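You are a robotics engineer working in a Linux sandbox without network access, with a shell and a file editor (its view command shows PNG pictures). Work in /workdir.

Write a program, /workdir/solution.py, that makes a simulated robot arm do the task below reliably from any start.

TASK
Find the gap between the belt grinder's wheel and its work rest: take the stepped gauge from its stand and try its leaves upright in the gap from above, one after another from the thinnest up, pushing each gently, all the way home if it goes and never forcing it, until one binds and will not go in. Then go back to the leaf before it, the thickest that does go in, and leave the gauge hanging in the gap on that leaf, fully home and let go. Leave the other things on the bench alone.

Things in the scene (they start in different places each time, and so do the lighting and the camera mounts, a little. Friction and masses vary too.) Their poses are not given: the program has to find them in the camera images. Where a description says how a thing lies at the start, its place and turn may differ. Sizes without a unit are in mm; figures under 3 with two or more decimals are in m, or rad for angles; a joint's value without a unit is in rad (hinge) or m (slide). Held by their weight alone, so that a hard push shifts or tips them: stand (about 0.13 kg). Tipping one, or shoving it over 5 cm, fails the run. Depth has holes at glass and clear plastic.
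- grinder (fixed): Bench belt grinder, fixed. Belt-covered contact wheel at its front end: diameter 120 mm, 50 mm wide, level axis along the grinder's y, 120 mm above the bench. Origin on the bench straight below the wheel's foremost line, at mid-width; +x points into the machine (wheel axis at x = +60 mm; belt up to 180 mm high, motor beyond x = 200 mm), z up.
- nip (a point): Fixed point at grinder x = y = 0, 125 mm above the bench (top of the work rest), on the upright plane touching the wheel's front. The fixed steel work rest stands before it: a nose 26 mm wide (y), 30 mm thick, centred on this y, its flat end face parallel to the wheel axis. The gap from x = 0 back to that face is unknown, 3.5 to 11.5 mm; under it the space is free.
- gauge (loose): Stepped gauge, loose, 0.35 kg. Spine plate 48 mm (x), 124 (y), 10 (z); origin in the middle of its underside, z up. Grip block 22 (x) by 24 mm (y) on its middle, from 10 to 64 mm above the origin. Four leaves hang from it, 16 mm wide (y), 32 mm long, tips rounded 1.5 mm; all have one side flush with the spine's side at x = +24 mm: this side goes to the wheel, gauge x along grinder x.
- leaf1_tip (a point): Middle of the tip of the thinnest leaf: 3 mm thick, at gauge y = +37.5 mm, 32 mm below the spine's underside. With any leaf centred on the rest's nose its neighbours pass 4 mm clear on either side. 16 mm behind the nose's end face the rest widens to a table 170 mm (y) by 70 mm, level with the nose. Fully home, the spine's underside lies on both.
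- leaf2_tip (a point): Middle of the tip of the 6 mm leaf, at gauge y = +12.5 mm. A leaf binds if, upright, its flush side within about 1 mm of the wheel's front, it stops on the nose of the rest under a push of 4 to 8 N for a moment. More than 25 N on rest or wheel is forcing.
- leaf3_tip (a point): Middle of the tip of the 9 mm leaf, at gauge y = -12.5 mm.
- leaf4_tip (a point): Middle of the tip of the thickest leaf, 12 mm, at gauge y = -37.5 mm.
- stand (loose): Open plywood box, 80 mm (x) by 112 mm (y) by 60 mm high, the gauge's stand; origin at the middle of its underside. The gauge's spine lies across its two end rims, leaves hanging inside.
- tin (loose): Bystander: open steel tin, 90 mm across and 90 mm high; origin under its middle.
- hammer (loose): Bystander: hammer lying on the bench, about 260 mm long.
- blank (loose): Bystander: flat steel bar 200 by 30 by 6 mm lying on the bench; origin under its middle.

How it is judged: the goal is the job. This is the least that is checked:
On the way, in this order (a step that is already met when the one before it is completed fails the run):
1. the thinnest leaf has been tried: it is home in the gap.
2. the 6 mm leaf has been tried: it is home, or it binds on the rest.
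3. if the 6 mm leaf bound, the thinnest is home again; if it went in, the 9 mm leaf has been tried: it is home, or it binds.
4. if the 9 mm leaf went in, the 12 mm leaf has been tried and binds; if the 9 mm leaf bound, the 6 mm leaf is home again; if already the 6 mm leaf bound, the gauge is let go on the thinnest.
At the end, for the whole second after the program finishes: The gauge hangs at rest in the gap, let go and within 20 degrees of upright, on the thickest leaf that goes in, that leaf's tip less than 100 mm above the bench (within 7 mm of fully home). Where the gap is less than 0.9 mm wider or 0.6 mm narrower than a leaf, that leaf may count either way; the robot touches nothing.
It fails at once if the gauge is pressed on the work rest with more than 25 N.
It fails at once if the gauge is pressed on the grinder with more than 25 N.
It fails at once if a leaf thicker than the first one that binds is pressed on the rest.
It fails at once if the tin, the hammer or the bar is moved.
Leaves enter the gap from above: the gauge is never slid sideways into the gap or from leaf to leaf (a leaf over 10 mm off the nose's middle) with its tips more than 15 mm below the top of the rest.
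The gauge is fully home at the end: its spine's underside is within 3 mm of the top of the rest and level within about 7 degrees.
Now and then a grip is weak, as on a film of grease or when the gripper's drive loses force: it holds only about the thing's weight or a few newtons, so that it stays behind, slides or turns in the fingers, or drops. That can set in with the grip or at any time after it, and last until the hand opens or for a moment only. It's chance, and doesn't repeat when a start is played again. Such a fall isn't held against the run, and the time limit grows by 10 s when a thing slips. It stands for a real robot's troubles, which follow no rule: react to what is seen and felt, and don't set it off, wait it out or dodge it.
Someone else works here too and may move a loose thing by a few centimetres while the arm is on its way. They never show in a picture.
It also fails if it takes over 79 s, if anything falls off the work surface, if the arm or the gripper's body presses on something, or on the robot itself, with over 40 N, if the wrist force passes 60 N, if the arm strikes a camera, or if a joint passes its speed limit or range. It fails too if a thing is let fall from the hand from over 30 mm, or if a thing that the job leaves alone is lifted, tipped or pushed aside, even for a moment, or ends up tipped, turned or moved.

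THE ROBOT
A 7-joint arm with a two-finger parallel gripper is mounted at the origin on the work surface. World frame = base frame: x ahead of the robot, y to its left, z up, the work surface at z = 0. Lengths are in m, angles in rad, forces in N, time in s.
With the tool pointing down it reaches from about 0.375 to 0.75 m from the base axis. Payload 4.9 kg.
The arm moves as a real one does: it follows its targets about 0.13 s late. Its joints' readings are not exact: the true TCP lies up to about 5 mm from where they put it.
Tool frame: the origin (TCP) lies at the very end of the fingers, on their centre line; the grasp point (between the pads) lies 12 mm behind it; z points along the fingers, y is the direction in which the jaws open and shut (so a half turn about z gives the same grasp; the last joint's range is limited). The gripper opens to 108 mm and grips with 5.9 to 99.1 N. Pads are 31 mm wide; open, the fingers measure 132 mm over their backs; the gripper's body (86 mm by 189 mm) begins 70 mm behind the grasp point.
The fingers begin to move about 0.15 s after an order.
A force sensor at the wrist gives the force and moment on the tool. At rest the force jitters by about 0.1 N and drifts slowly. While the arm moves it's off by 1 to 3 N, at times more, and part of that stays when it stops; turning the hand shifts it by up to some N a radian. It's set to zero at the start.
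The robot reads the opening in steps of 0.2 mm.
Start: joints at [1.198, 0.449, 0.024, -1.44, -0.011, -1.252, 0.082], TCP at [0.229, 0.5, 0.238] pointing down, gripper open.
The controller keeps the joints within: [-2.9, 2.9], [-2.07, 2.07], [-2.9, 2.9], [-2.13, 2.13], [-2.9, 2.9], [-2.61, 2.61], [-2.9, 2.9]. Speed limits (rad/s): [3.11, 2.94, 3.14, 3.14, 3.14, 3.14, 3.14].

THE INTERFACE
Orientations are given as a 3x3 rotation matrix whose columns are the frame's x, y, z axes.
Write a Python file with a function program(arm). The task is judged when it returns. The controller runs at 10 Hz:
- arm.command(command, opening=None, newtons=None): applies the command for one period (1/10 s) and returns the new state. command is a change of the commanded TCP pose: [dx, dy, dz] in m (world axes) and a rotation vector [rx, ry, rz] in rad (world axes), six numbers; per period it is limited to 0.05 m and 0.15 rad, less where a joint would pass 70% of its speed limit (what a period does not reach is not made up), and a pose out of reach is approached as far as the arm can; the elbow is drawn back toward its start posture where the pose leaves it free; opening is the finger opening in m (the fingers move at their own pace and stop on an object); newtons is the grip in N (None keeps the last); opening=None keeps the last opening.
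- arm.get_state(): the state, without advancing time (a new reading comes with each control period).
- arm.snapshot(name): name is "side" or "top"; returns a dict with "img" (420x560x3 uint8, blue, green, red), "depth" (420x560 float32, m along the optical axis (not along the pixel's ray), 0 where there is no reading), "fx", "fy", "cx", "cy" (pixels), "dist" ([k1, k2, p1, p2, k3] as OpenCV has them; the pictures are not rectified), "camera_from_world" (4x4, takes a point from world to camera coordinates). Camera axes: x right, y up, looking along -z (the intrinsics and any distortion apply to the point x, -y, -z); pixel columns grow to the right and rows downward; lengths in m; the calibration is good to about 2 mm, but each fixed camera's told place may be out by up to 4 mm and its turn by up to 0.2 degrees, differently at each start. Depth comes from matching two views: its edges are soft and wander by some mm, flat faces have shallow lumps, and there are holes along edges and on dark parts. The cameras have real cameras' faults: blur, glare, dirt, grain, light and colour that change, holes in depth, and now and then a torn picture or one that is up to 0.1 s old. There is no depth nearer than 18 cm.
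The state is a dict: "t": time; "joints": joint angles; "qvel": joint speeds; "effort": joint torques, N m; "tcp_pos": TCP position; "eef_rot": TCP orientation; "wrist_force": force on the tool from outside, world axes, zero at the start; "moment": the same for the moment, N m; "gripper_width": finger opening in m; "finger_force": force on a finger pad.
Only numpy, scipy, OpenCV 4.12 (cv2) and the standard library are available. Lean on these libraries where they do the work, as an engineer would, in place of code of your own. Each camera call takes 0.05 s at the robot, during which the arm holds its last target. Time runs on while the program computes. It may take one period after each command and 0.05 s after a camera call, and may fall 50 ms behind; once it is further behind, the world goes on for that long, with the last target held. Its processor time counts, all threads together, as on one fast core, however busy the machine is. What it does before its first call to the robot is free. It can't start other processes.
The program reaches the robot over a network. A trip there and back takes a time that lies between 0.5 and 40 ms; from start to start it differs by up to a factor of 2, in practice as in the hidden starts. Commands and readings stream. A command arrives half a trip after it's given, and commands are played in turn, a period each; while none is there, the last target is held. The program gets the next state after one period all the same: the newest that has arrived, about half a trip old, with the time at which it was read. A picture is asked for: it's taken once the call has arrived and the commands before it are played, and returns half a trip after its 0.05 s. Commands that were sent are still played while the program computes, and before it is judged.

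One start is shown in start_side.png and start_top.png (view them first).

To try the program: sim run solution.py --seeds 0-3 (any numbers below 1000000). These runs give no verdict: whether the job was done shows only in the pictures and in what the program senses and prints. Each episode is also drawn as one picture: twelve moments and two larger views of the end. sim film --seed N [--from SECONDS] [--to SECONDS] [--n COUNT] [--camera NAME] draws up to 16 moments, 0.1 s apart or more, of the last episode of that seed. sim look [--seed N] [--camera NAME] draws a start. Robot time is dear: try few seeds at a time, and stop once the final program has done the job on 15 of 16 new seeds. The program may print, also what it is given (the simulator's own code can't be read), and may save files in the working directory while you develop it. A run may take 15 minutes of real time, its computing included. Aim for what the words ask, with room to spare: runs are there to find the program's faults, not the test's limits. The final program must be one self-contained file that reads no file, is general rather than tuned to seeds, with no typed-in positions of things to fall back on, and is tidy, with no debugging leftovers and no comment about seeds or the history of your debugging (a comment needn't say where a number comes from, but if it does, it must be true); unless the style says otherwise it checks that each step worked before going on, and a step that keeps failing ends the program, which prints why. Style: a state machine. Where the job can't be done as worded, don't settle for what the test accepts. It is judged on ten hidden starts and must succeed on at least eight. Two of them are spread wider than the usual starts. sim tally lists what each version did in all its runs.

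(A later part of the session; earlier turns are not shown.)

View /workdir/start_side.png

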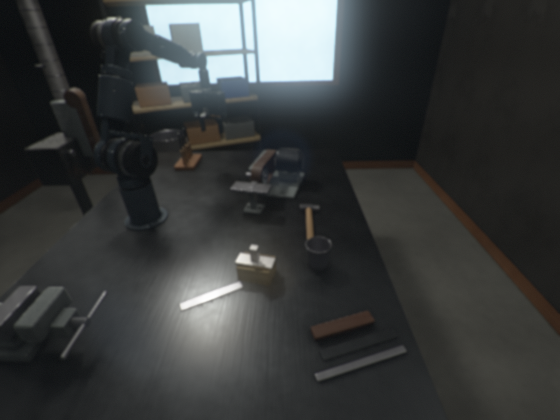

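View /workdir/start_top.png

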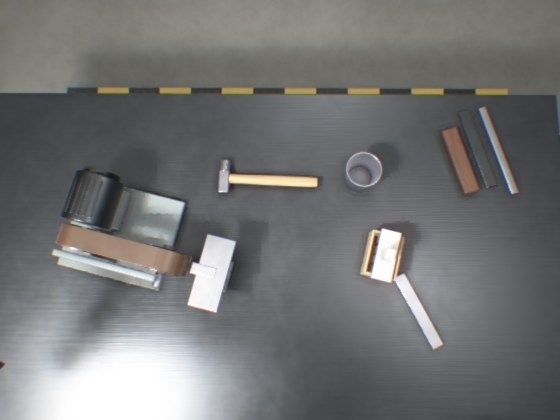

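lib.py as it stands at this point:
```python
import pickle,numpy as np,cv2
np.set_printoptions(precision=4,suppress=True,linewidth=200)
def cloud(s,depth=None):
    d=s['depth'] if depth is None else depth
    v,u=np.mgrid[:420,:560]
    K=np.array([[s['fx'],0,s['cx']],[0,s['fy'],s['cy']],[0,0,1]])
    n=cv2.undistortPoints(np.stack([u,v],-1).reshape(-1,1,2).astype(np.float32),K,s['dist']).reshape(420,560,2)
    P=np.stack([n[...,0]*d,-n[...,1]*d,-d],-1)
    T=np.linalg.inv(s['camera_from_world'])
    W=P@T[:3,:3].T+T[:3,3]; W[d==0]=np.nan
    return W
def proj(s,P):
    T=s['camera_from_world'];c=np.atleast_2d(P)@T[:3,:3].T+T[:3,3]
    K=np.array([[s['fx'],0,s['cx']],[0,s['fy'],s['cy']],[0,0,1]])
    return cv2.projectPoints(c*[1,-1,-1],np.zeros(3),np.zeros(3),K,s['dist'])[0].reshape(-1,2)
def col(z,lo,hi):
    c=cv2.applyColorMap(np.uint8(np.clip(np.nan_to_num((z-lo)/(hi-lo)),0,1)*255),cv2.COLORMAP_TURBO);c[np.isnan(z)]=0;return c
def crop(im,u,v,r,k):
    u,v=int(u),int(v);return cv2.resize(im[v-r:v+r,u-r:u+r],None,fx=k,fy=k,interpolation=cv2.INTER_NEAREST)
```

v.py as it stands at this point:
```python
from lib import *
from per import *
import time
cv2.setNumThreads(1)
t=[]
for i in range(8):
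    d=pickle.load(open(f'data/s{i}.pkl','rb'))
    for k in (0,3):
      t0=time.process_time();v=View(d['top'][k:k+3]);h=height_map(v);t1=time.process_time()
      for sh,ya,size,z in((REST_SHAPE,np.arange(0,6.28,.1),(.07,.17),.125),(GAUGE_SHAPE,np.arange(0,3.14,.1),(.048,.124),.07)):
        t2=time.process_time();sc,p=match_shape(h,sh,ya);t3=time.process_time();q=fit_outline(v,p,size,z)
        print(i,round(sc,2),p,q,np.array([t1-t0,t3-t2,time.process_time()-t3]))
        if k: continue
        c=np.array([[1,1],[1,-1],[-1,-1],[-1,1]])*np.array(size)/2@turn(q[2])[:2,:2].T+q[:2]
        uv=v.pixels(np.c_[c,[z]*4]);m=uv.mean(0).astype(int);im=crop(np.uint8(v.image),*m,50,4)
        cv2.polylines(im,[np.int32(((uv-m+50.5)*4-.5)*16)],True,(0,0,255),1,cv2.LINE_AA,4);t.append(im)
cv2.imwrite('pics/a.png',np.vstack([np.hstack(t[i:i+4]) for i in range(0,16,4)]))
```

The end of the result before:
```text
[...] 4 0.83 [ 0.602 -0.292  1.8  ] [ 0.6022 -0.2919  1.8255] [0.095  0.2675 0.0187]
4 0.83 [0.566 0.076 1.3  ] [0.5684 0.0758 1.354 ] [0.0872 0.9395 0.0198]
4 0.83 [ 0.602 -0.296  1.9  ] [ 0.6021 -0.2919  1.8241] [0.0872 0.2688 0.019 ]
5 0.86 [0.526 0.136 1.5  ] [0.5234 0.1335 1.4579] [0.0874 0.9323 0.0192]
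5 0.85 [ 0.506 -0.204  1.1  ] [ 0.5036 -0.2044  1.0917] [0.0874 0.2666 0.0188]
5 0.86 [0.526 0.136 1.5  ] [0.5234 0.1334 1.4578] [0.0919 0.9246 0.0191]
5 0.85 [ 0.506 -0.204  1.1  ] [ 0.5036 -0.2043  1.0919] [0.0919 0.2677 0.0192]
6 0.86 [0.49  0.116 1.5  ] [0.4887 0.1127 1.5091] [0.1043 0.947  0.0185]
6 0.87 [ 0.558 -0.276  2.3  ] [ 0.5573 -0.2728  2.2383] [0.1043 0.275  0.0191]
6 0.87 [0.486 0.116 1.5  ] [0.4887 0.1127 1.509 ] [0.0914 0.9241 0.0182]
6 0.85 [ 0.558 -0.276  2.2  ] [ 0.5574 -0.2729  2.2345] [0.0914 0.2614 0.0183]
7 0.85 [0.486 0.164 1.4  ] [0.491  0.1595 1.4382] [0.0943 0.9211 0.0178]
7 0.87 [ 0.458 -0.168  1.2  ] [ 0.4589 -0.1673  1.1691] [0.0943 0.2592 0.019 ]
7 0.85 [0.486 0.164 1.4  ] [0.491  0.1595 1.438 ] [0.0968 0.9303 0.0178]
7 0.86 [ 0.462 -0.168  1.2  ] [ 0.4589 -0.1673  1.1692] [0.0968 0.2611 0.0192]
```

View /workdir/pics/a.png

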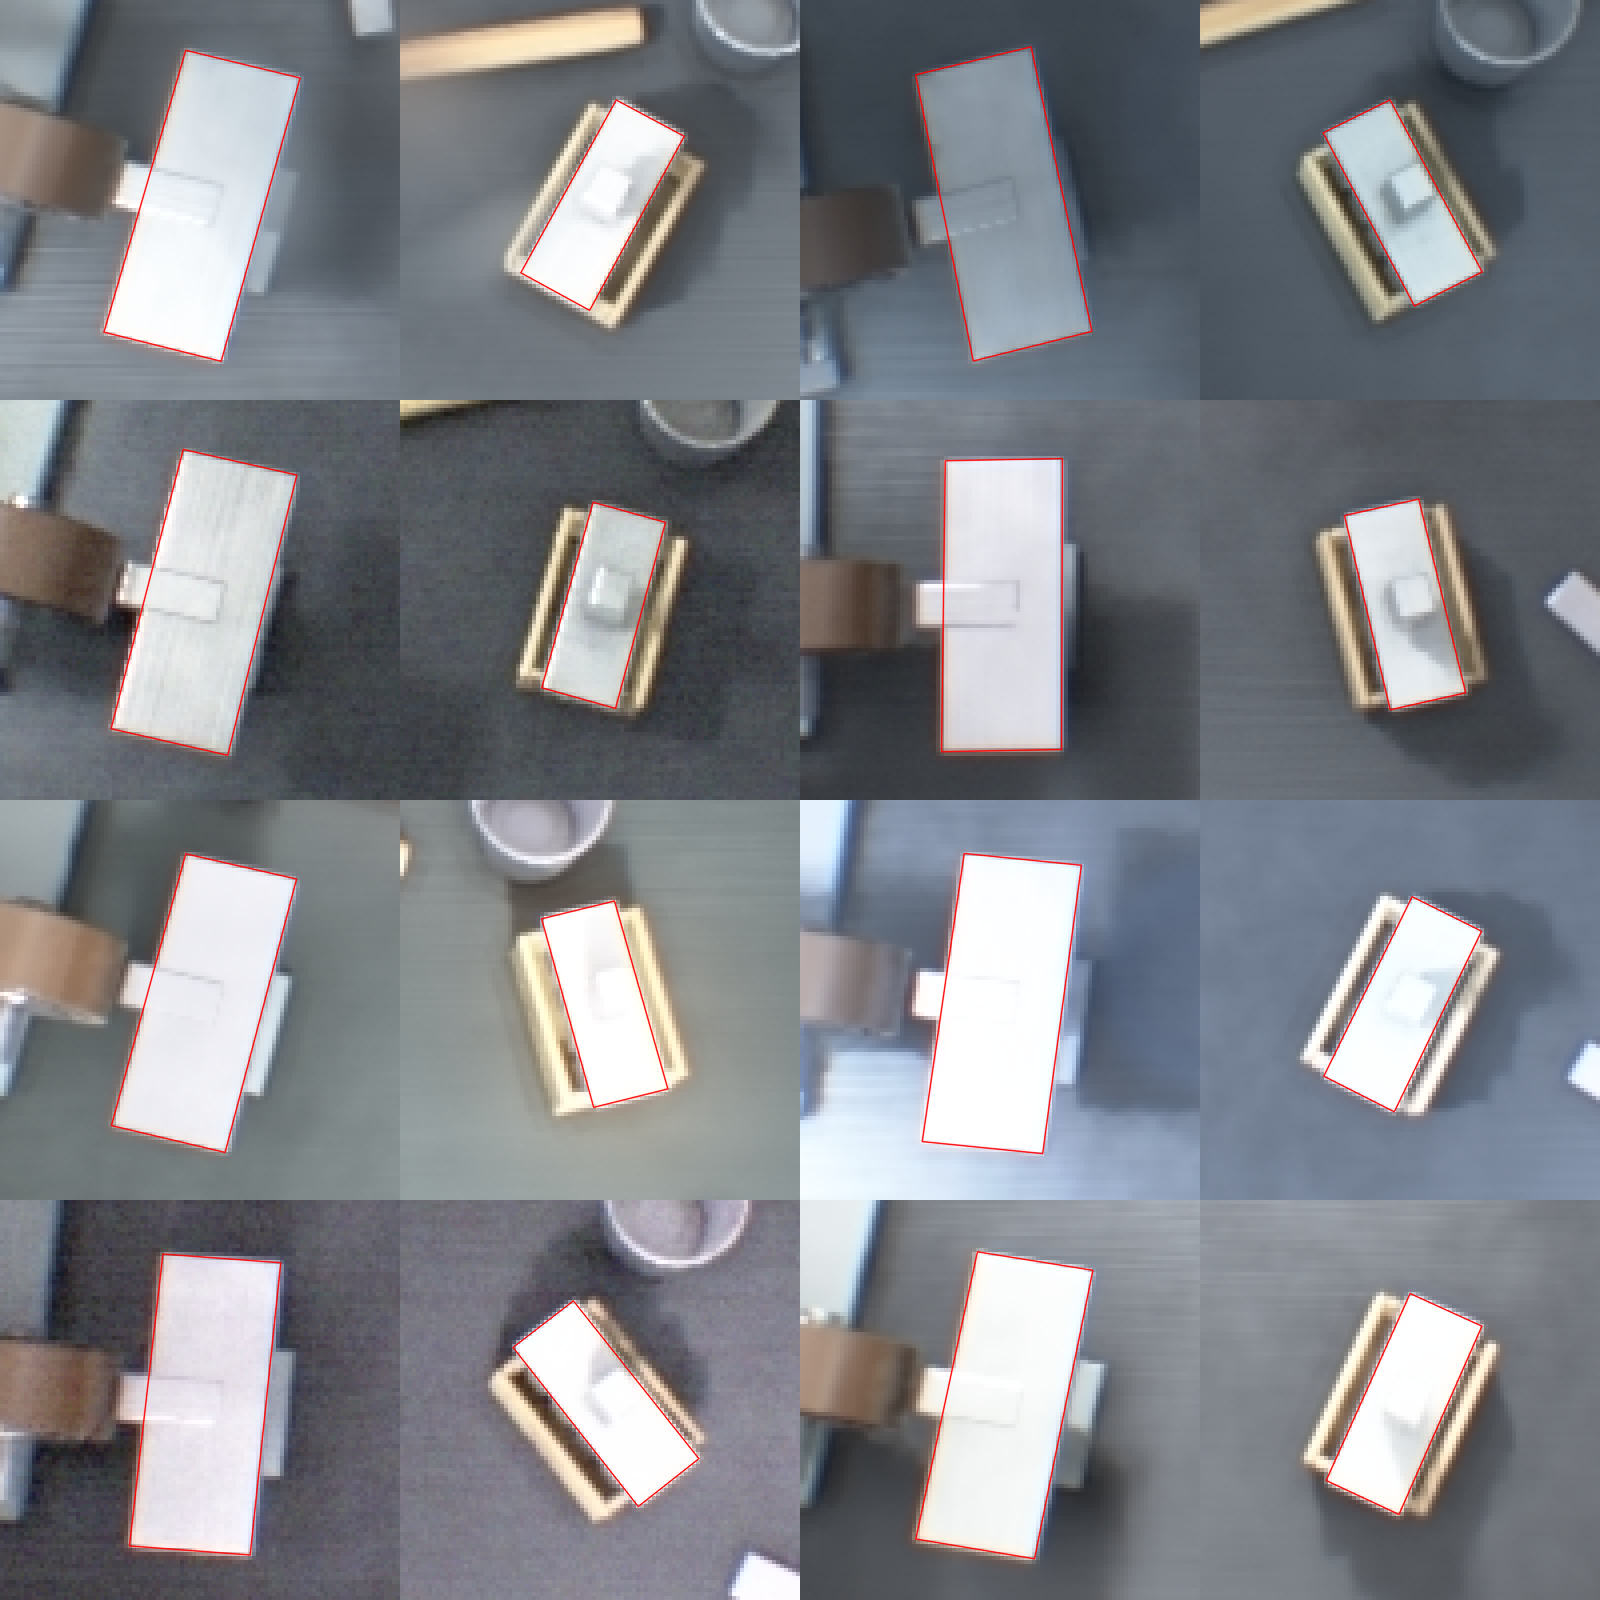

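```bash
cd /workdir; cat per.py > e1.py; cat >> e1.py <<'E'
import pickle
np.set_printoptions(precision=3,suppress=True,linewidth=200)
def tool(yaw): return turn(yaw)@np.array([[0,-1,0],[-1,0,0],[0,0,-1.]])
def program(arm):
    cv2.setNumThreads(1)
    v=View([arm.snapshot('top') for _ in range(3)]);h=height_map(v)
    r=fit_outline(v,match_shape(h,REST_SHAPE,np.arange(0,3.14,.1))[1],(.07,.17),.125)
    g=fit_outline(v,match_shape(h,GAUGE_SHAPE,np.arange(0,3.14,.1))[1],(.048,.124),.07)
    s=arm.get_state();C={'p':s['tcp_pos'].copy(),'R':s['eef_rot'].copy(),'F':turn(g[2])};pics=[]
    def snap(): pics.append((arm.snapshot('top'),arm.snapshot('side')))
    def step(p=None,R=None,log='',**k):
        p=C['p'] if p is None else p;R=C['R'] if R is None else R
        s=arm.command(np.r_[p-C['p'],Rotation.from_matrix(R@C['R'].T).as_rotvec()],**k);C['p']=p;C['R']=R;F=C['F']
        if log:print(log,round(s['t'],2),'e',(s['tcp_pos']-p)@F*1e3,'r',Rotation.from_matrix(s['eef_rot']@R.T).as_rotvec()@F*1e3,'F',s['wrist_force']@F,'M',s['moment']@F,round(s['gripper_width']*1e3,1),round(s['finger_force'],1))
        return s
    def move(p,R,n,log=''):
        p0,R0=C['p'],C['R'];w=Rotation.from_matrix(R@R0.T).as_rotvec()
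        for i in range(1,n+1):
            a=.5-.5*np.cos(np.pi*i/n);step(p0+(p-p0)*a,Rotation.from_rotvec(w*a).as_matrix()@R0,log)
    def wait(n,log='',**k):
        for i in range(n):step(log=log,**k)
    R=tool(g[2])
    move(np.r_[C['p'][:2],.3],C['R'],5)
    move(np.r_[g[:2],.3],R,25);snap();move(np.r_[g[:2],.15],R,8);wait(5,'hover',opening=.06);snap();print(arm.get_state()['joints'])
    move(np.r_[g[:2],.082],R,10);wait(6,'down');wait(10,'close',opening=0,newtons=60);snap()
    move(np.r_[g[:2],.15],R,10,'lift');wait(8,'up');snap()
    move(np.r_[g[:2],.21],R,6)
    F=C['F']=turn(r[2]);R=tool(r[2]);o=np.r_[r[:2],.125]+F@[.051,0,0]
    move(o+F@[-.024-.004,-.0375,.085],R,16);snap();move(o+F@[-.024-.004,-.0375,.054+.007],R,6);wait(6,'pre');snap();print(arm.get_state()['joints'])
    f0=arm.get_state()['wrist_force']
    for i in range(70):
        s=step(C['p']+F@[.0004,0,0],log='x' if i%4==0 or ((s['wrist_force']-f0)@F)[0]<-.5 else '')
        if ((s['wrist_force']-f0)@F)[0]<-4:break
    wait(6,'hold')
    for i in range(10):step(C['p']-F@[.0003,0,0],log='back')
    pickle.dump(pics,open('data/e1.pkl','wb'))
E
sim run e1.py --seeds 0; ls pics; cat > v.py <<'E'
from lib import *
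P=pickle.load(open('data/e1.pkl','rb'))
cv2.imwrite('pics/a.png',np.vstack([np.hstack([p[c]['img'] if c==0 else cv2.resize(p[c]['img'][130:310,160:400],(560,420),interpolation=cv2.INTER_CUBIC) for p in P[k:k+3]]) for k in(0,3) for c in (0,1)]))
E
python3 v.py
```

View /workdir/pics/a.png

```text
seed 0: ran (20.6 s, 0.8 s of it while the program computed)
  peaks (forces smoothed over 0.04 s; joint_speed as a share of its limit): {'wrist_N': 6.55, 'joint_speed': 0.32}
  printed:
    hover 5.13 e [0.852 1.167 5.102] r [1.746 0.456 0.929] F [-1.395  0.47  -2.725] M [-0.055  0.018 -0.011] 107.5 0.0
    hover 5.23 e [0.682 0.559 1.228] r [0.48  0.346 0.735] F [-0.841 -0.945 -0.322] M [-0.056  0.014 -0.008] 107.3 0.0
    hover 5.33 e [0.429 0.006 0.607] r [-0.705  0.177  0.299] F [-0.451 -0.617 -0.22 ] M [-0.065  0.013 -0.004] 98.3 0.0
    hover 5.43 e [ 0.306 -0.131  0.75 ] r [-1.33  -0.06   0.039] F [-0.352 -0.485 -0.087] M [-0.056  0.023 -0.02 ] 85.6 0.0
    hover 5.53 e [ 0.262 -0.147  0.814] r [-1.523 -0.142 -0.035] F [-0.468 -0.625 -0.076] M [-0.05   0.038 -0.002] 72.5 0.0
    [-0.171  0.742 -0.12  -1.209  0.087 -1.195  0.216]
    down 6.83 e [0.159 0.203 1.636] r [-0.235  0.236 -0.047] F [-0.337 -0.833 -0.377] M [-0.045  0.019 -0.013] 60.0 0.0
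    down 6.92 e [0.177 0.069 0.491] r [-0.52   0.193 -0.028] F [-0.232  0.029  0.222] M [-0.038  0.009 -0.009] 60.0 0.0
    down 7.03 e [ 0.145  0.144 -0.098] r [-0.102  0.327 -0.05 ] F [-0.395 -0.423 -0.273] M [-0.046  0.029  0.007] 60.0 0.0
    down 7.12 e [0.17  0.09  0.029] r [-0.382  0.232 -0.047] F [-0.447 -0.188  0.098] M [-0.04   0.028 -0.006] 60.0 0.0
    down 7.22 e [0.186 0.003 0.298] r [-0.811  0.109 -0.056] F [-0.179 -0.318 -0.047] M [-0.041  0.019  0.006] 60.0 0.0
    down 7.33 e [ 0.193 -0.025  0.433] r [-0.994  0.042 -0.073] F [-0.115 -0.546 -0.08 ] M [-0.04   0.023 -0.011] 60.0 0.0
    close 7.42 e [ 0.235 -0.029  0.47 ] r [-1.058 -0.001 -0.011] F [-0.285 -0.397 -0.331] M [-0.044  0.031 -0.006] 60.0 0.0
    close 7.53 e [ 0.209 -0.025  0.474] r [-1.055  0.009 -0.052] F [-0.278 -0.479 -0.217] M [-0.051  0.025 -0.005] 59.8 0.0
    close 7.62 e [ 0.211 -0.015  0.47 ] r [-1.046  0.004 -0.058] F [-0.251 -0.409 -0.318] M [-0.045  0.037  0.003] 50.8 0.0
    close 7.72 e [ 0.204 -0.015  0.476] r [-1.053  0.013 -0.072] F [-0.373 -0.41  -0.127] M [-0.044  0.021 -0.007] 38.1 0.0
    close 7.83 e [ 0.202 -0.007  0.473] r [-1.034  0.021 -0.066] F [-0.271 -0.462 -0.195] M [-0.05   0.013 -0.007] 25.0 0.0
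    close 7.92 e [ 0.373 -0.034  0.496] r [-1.141 -0.208  0.021] F [ 0.361 -0.507  0.19 ] M [-0.049 -0.162 -0.008] 21.9 59.9
    close 8.03 e [ 0.365 -0.044  0.513] r [-1.16  -0.215 -0.004] F [ 0.281 -0.672  0.345] M [-0.048 -0.172 -0.009] 21.9 59.9
    close 8.12 e [ 0.351 -0.034  0.518] r [-1.134 -0.204 -0.012] F [ 0.503 -0.529  0.395] M [-0.049 -0.205  0.006] 21.9 59.9
    close 8.22 e [ 0.357 -0.038  0.526] r [-1.157 -0.217 -0.013] F [ 0.561 -0.652  0.532] M [-0.042 -0.248 -0.01 ] 21.9 59.9
    close 8.32 e [ 0.353 -0.028  0.51 ] r [-1.129 -0.191 -0.005] F [ 0.57  -0.644  0.561] M [-0.039 -0.278  0.005] 21.9 59.9
    lift 8.61 e [ 0.35  -0.035 -1.154] r [-1.121 -0.272 -0.082] F [ 1.024 -0.34   0.155] M [ 0.005 -0.38   0.012] 21.9 59.9
    lift 8.71 e [ 0.002  0.059 -5.689] r [-0.862  0.471 -0.102] F [-0.607 -1.11  -3.821] M [-0.093  0.024  0.002] 21.9 59.9
    lift 8.81 e [ -0.273   1.128 -10.899] r [ 1.755  0.97  -0.174] F [-0.126 -0.48  -5.267] M [-0.016  0.039  0.003] 21.9 59.9
    lift 8.91 e [ -0.095   0.814 -14.158] r [ 1.09   0.628 -0.13 ] F [-1.096 -0.798 -4.278] M [-0.065  0.025 -0.012] 21.9 59.9
    lift 9.01 e [  0.078   0.264 -15.772] r [-0.332  0.227 -0.076] F [-0.45  -0.793 -3.192] M [-0.046  0.041  0.005] 21.9 59.9
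    lift 9.11 e [  0.154  -0.002 -16.085] r [-1.138  0.004 -0.09 ] F [-1.113  0.055 -4.104] M [-0.047  0.04  -0.017] 21.9 59.9
    lift 9.21 e [  0.243  -0.137 -15.007] r [-1.578 -0.155 -0.038] F [-1.993 -0.353 -4.912] M [-0.05   0.025 -0.001] 21.9 59.9
    lift 9.31 e [  0.267  -0.217 -12.52 ] r [-1.817 -0.216 -0.049] F [-1.148 -0.849 -4.332] M [-0.039  0.024  0.001] 21.9 59.9
    lift 9.41 e [ 0.25  -0.256 -8.796] r [-1.924 -0.233 -0.072] F [-0.83  -0.118 -2.307] M [-0.048  0.035 -0.007] 21.9 59.9
    lift 9.51 e [ 0.273 -0.233 -4.194] r [-1.879 -0.236 -0.049] F [-0.41  -0.193 -3.807] M [-0.058  0.036 -0.001] 21.9 59.9
    up 9.61 e [ 0.25  -0.189 -0.777] r [-1.732 -0.189 -0.061] F [-0.375 -1.334 -2.722] M [-0.057  0.023 -0.014] 21.9 59.9
    up 9.71 e [ 0.217 -0.021  0.134] r [-1.114 -0.027 -0.071] F [-0.722 -0.503 -4.065] M [-0.052  0.044 -0.013] 21.9 59.9
    up 9.81 e [ 0.228 -0.013  0.165] r [-0.746  0.045 -0.073] F [-0.841 -0.641 -3.978] M [-0.049  0.042 -0.012] 21.9 59.9
    up 9.91 e [ 0.284 -0.221  0.321] r [-1.099 -0.064 -0.092] F [-0.687 -0.511 -4.007] M [-0.051  0.027 -0.   ] 21.9 59.9
    up 10.01 e [ 0.322 -0.362  0.545] r [-1.5   -0.15  -0.065] F [-0.782 -0.624 -3.829] M [-0.059  0.037 -0.016] 21.9 59.9
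    up 10.11 e [ 0.264 -0.197  0.547] r [-1.277 -0.072 -0.095] F [-0.728 -0.568 -3.733] M [-0.054  0.043 -0.006] 21.9 59.9
    up 10.21 e [ 0.232 -0.08   0.537] r [-1.089 -0.006 -0.061] F [-0.59  -0.554 -3.886] M [-0.058  0.046 -0.022] 21.9 59.9
    up 10.31 e [0.21  0.01  0.506] r [-0.896  0.042 -0.043] F [-0.801 -0.794 -3.92 ] M [-0.046  0.041  0.001] 21.9 59.9
    pre 13.57 e [0.026 0.104 1.438] r [-0.134  0.691 -0.054] F [-0.429 -0.43  -4.594] M [-0.042  0.031 -0.002] 21.9 59.9
    pre 13.68 e [ 0.145 -0.002  0.562] r [-0.604  0.346 -0.031] F [-0.436 -0.567 -3.98 ] M [-0.043  0.029 -0.001] 21.9 59.9
    pre 13.78 e [ 0.141 -0.005  0.562] r [-0.972  0.149 -0.041] F [-0.573 -0.558 -3.829] M [-0.042  0.04  -0.009] 21.9 59.9
    pre 13.88 e [0.078 0.149 0.501] r [-0.834  0.222  0.015] F [-0.436 -0.331 -3.775] M [-0.056  0.024 -0.005] 21.9 59.9
    pre 13.97 e [-0.008  0.305  0.305] r [-0.441  0.415 -0.005] F [-0.545 -0.007 -3.551] M [-0.026  0.031 -0.005] 21.9 59.9
    pre 14.07 e [0.075 0.171 0.334] r [-0.636  0.262  0.005] F [-0.258 -0.401 -3.645] M [-0.035  0.034  0.009] 21.9 59.9
    [ 0.212  0.574  0.097 -1.379 -0.057 -1.191  0.559]
    x 14.36 e [-0.196 -0.017  0.433] r [-0.986  0.034 -0.013] F [-0.516 -0.223 -3.897] M [-0.025  0.045 -0.004] 21.9 59.9
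    x 14.76 e [-0.305 -0.196  0.445] r [-1.422 -0.263  0.034] F [-0.492 -0.34  -3.968] M [-0.031  0.022 -0.007] 21.9 59.9
    x 15.16 e [-0.409 -0.077  0.481] r [-1.085 -0.058  0.259] F [-0.461 -0.04  -3.983] M [-0.025  0.042 -0.021] 21.9 59.9
    x 15.56 e [-0.436 -0.082  0.496] r [-1.089 -0.015 -0.005] F [-1.046 -0.364 -3.879] M [-0.038  0.034 -0.018] 21.9 59.9
    x 15.66 e [-0.429 -0.071  0.482] r [-1.055 -0.019 -0.005] F [-0.653 -0.943 -4.272] M [-0.043  0.027 -0.009] 21.9 59.9
    x 15.96 e [-0.421 -0.052  0.468] r [-1.025  0.011  0.014] F [-0.221 -0.414 -4.128] M [-0.024  0.027 -0.013] 21.9 59.9
    x 16.36 e [-0.417 -0.054  0.476] r [-1.022 -0.014 -0.044] F [-0.514 -0.451 -3.834] M [-0.021  0.042 -0.009] 21.9 59.9
    x 16.76 e [-0.445 -0.062  0.481] r [-1.025  0.008 -0.071] F [-0.095 -0.143 -3.99 ] M [-0.022  0.026 -0.011] 21.9 59.9
    x 17.16 e [-0.439 -0.067  0.49 ] r [-1.045 -0.012 -0.067] F [-0.263 -0.285 -3.622] M [-0.037  0.031 -0.007] 21.9 59.9
    x 17.46 e [-0.779 -0.04   0.473] r [-0.825  0.531 -0.164] F [-2.041 -0.583 -3.884] M [-0.062  0.446  0.051] 21.9 59.9
    x 17.56 e [-1.074 -0.065  0.485] r [-0.753  0.964 -0.283] F [-3.575 -0.599 -3.741] M [-0.107  0.821  0.107] 21.9 59.9
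    x 17.66 e [-1.37  -0.085  0.508] r [-0.654  1.353 -0.442] F [-5.04  -0.649 -3.202] M [-0.102  1.266  0.18 ] 21.9 59.9
    hold 17.76 e [-1.264 -0.084  0.514] r [-0.517  1.765 -0.567] F [-6.838 -0.815 -2.713] M [-0.16   1.724  0.244] 21.9 59.9
    hold 17.86 e [-1.253 -0.1    0.51 ] r [-0.463  2.085 -0.627] F [-6.542 -0.747 -2.816] M [-0.089  1.712  0.242] 21.9 59.9
    hold 17.96 e [-1.251 -0.112  0.504] r [-0.507  2.268 -0.598] F [-6.505 -0.571 -2.878] M [-0.037  1.671  0.242] 21.9 59.9
    hold 18.06 e [-1.247 -0.11   0.504] r [-0.555  2.427 -0.618] F [-6.301 -0.442 -2.964] M [0.016 1.588 0.237] 21.9 59.9
    hold 18.16 e [-1.267 -0.117  0.503] r [-0.616  2.592 -0.587] F [-6.052 -0.223 -2.806] M [0.047 1.525 0.235] 21.9 59.9
    hold 18.26 e [-1.246 -0.114  0.513] r [-0.645  2.603 -0.704] F [-6.17  -0.298 -2.75 ] M [0.043 1.563 0.224] 21.9 59.9
    back 18.36 e [-0.941 -0.12   0.517] r [-0.65   2.59  -0.676] F [-6.046 -0.277 -2.732] M [0.039 1.539 0.219] 21.9 59.9
    back 18.46 e [-0.701 -0.1    0.519] r [-0.564  2.484 -0.686] F [-5.595 -0.469 -2.973] M [-0.044  1.389  0.223] 21.9 59.9
    back 18.56 e [-0.414 -0.077  0.504] r [-0.423  2.162 -0.605] F [-5.615 -0.834 -2.608] M [-0.177  1.384  0.183] 21.9 59.9
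    back 18.66 e [-0.096 -0.104  0.497] r [-0.434  1.787 -0.367] F [-5.567 -0.798 -3.175] M [-0.078  1.408  0.201] 21.9 59.9
    back 18.76 e [ 0.173 -0.133  0.492] r [-0.446  1.461 -0.167] F [-5.686 -0.173 -3.061] M [0.036 1.474 0.216] 21.9 59.9
    back 18.86 e [ 0.459 -0.152  0.421] r [-0.517  1.153  0.053] F [-5.23  -0.34  -2.018] M [0.049 1.387 0.208] 21.9 59.9
    back 18.96 e [ 0.685 -0.111  0.193] r [-0.531  0.872  0.219] F [-5.39  -0.841 -2.098] M [-0.042  1.344  0.186] 21.9 59.9
    back 19.06 e [ 0.948 -0.027  0.077] r [-0.595  0.511  0.464] F [-5.273 -1.021 -2.472] M [-0.145  1.276  0.169] 21.9 59.9
    back 19.16 e [1.209 0.055 0.152] r [-0.766 -0.065  0.493] F [-4.401 -0.928 -3.595] M [-0.167  1.078  0.144] 21.9 59.9
    back 19.26 e [1.421 0.146 0.221] r [-0.709 -0.664  0.415] F [-3.109 -0.475 -3.986] M [-0.087  0.774  0.105] 21.9 59.9
seed 0 drawn, picture: /workdir/pics/film_9_0.png
1 run
a.png
all.png
b.png
film_9_0.png
```

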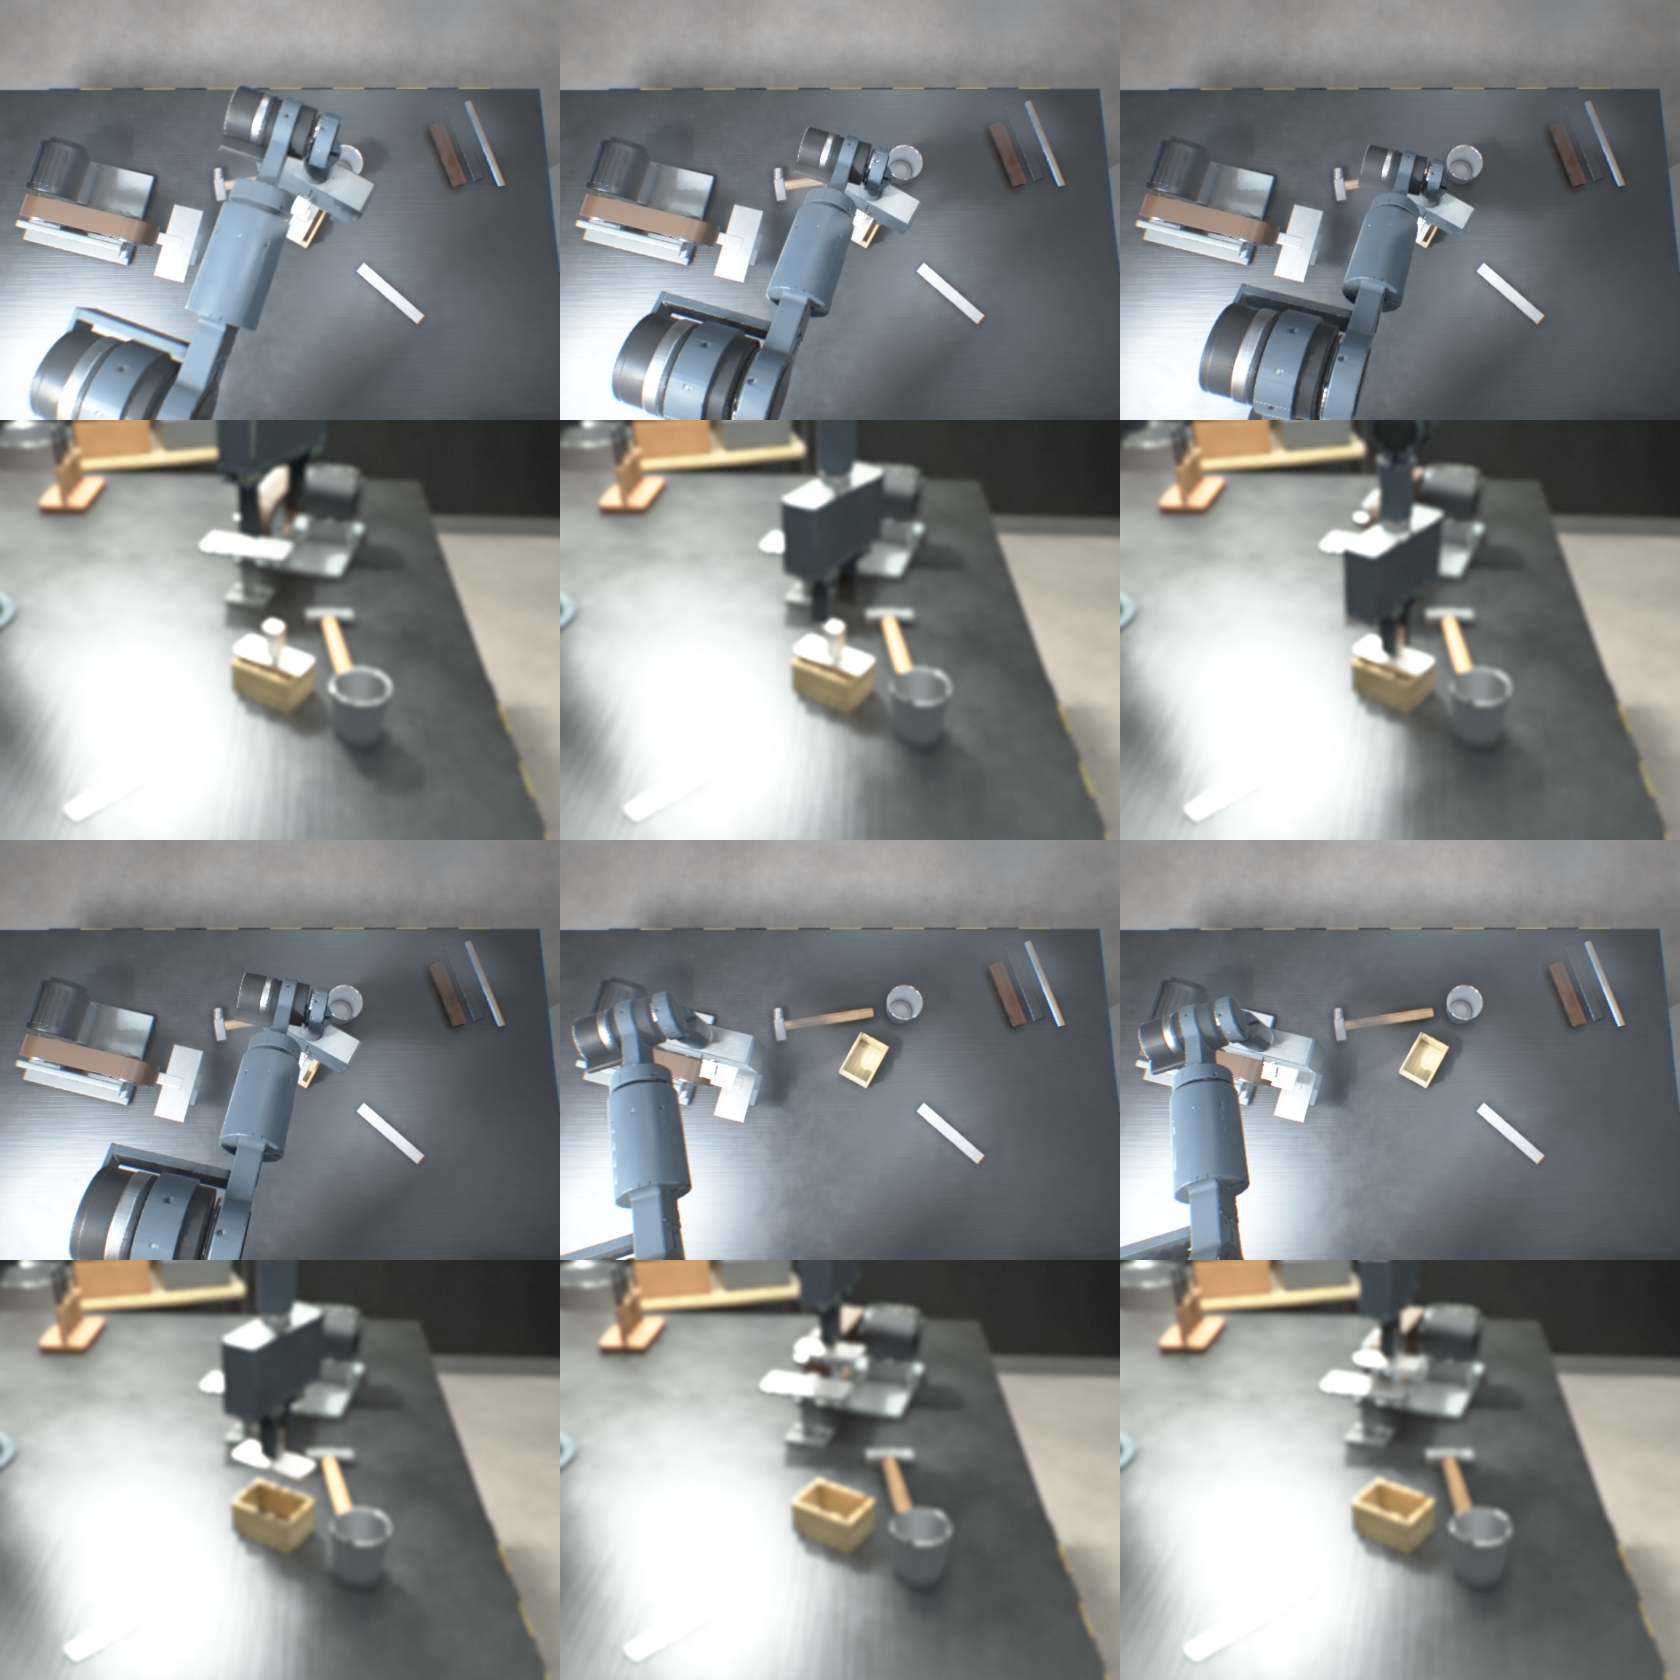

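View /workdir/pics/film_9_0.png

```bash
cd /workdir; sim film --seed 0 --from 17 --to 18 --n 2 --camera x
```

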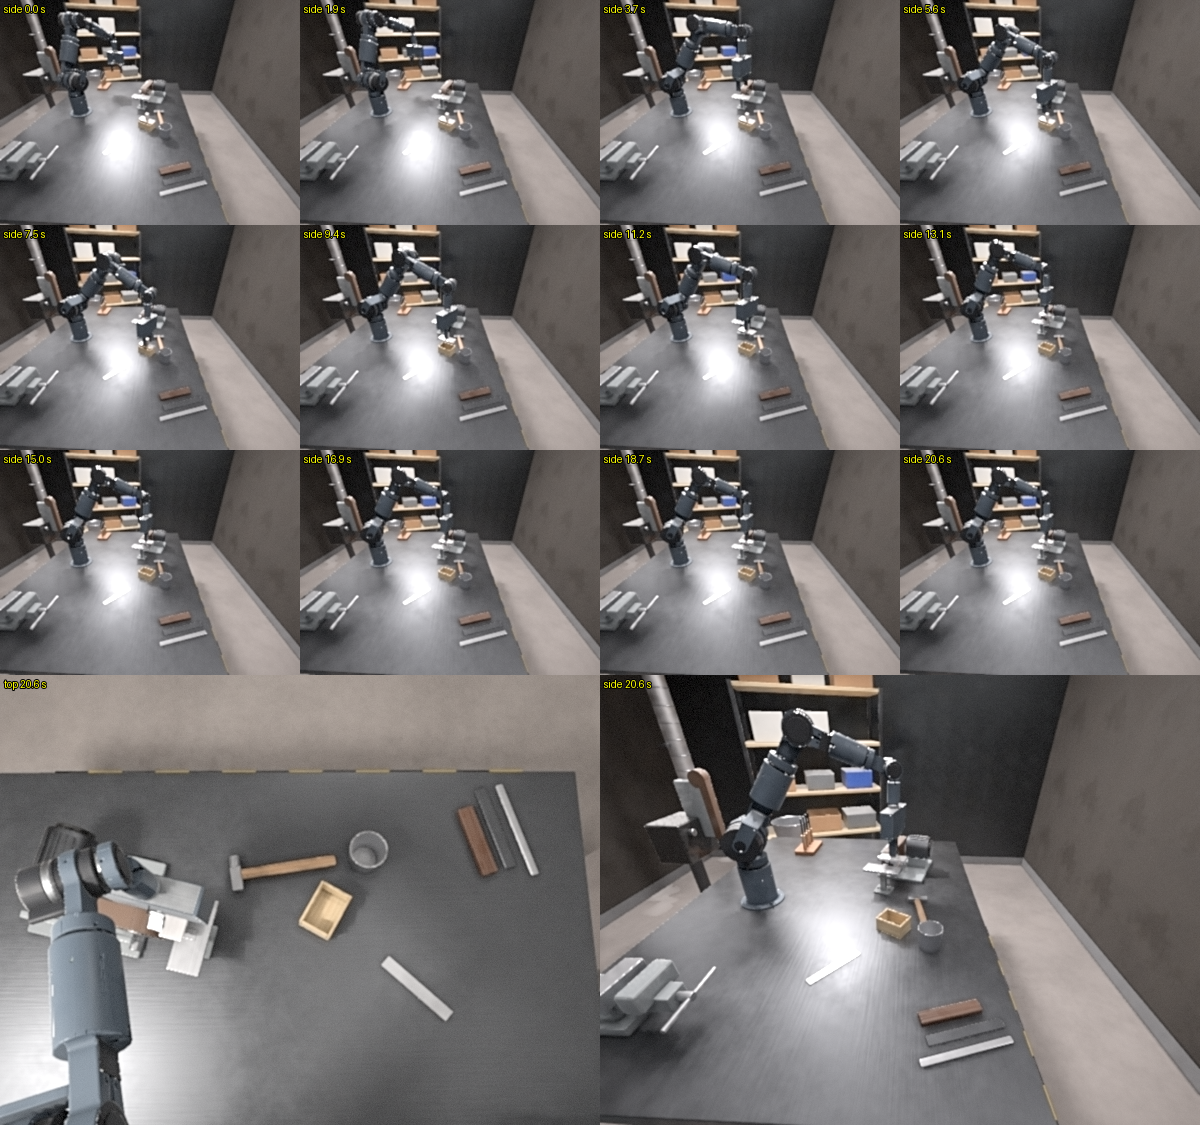

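```text
refused: cameras: side, top
```

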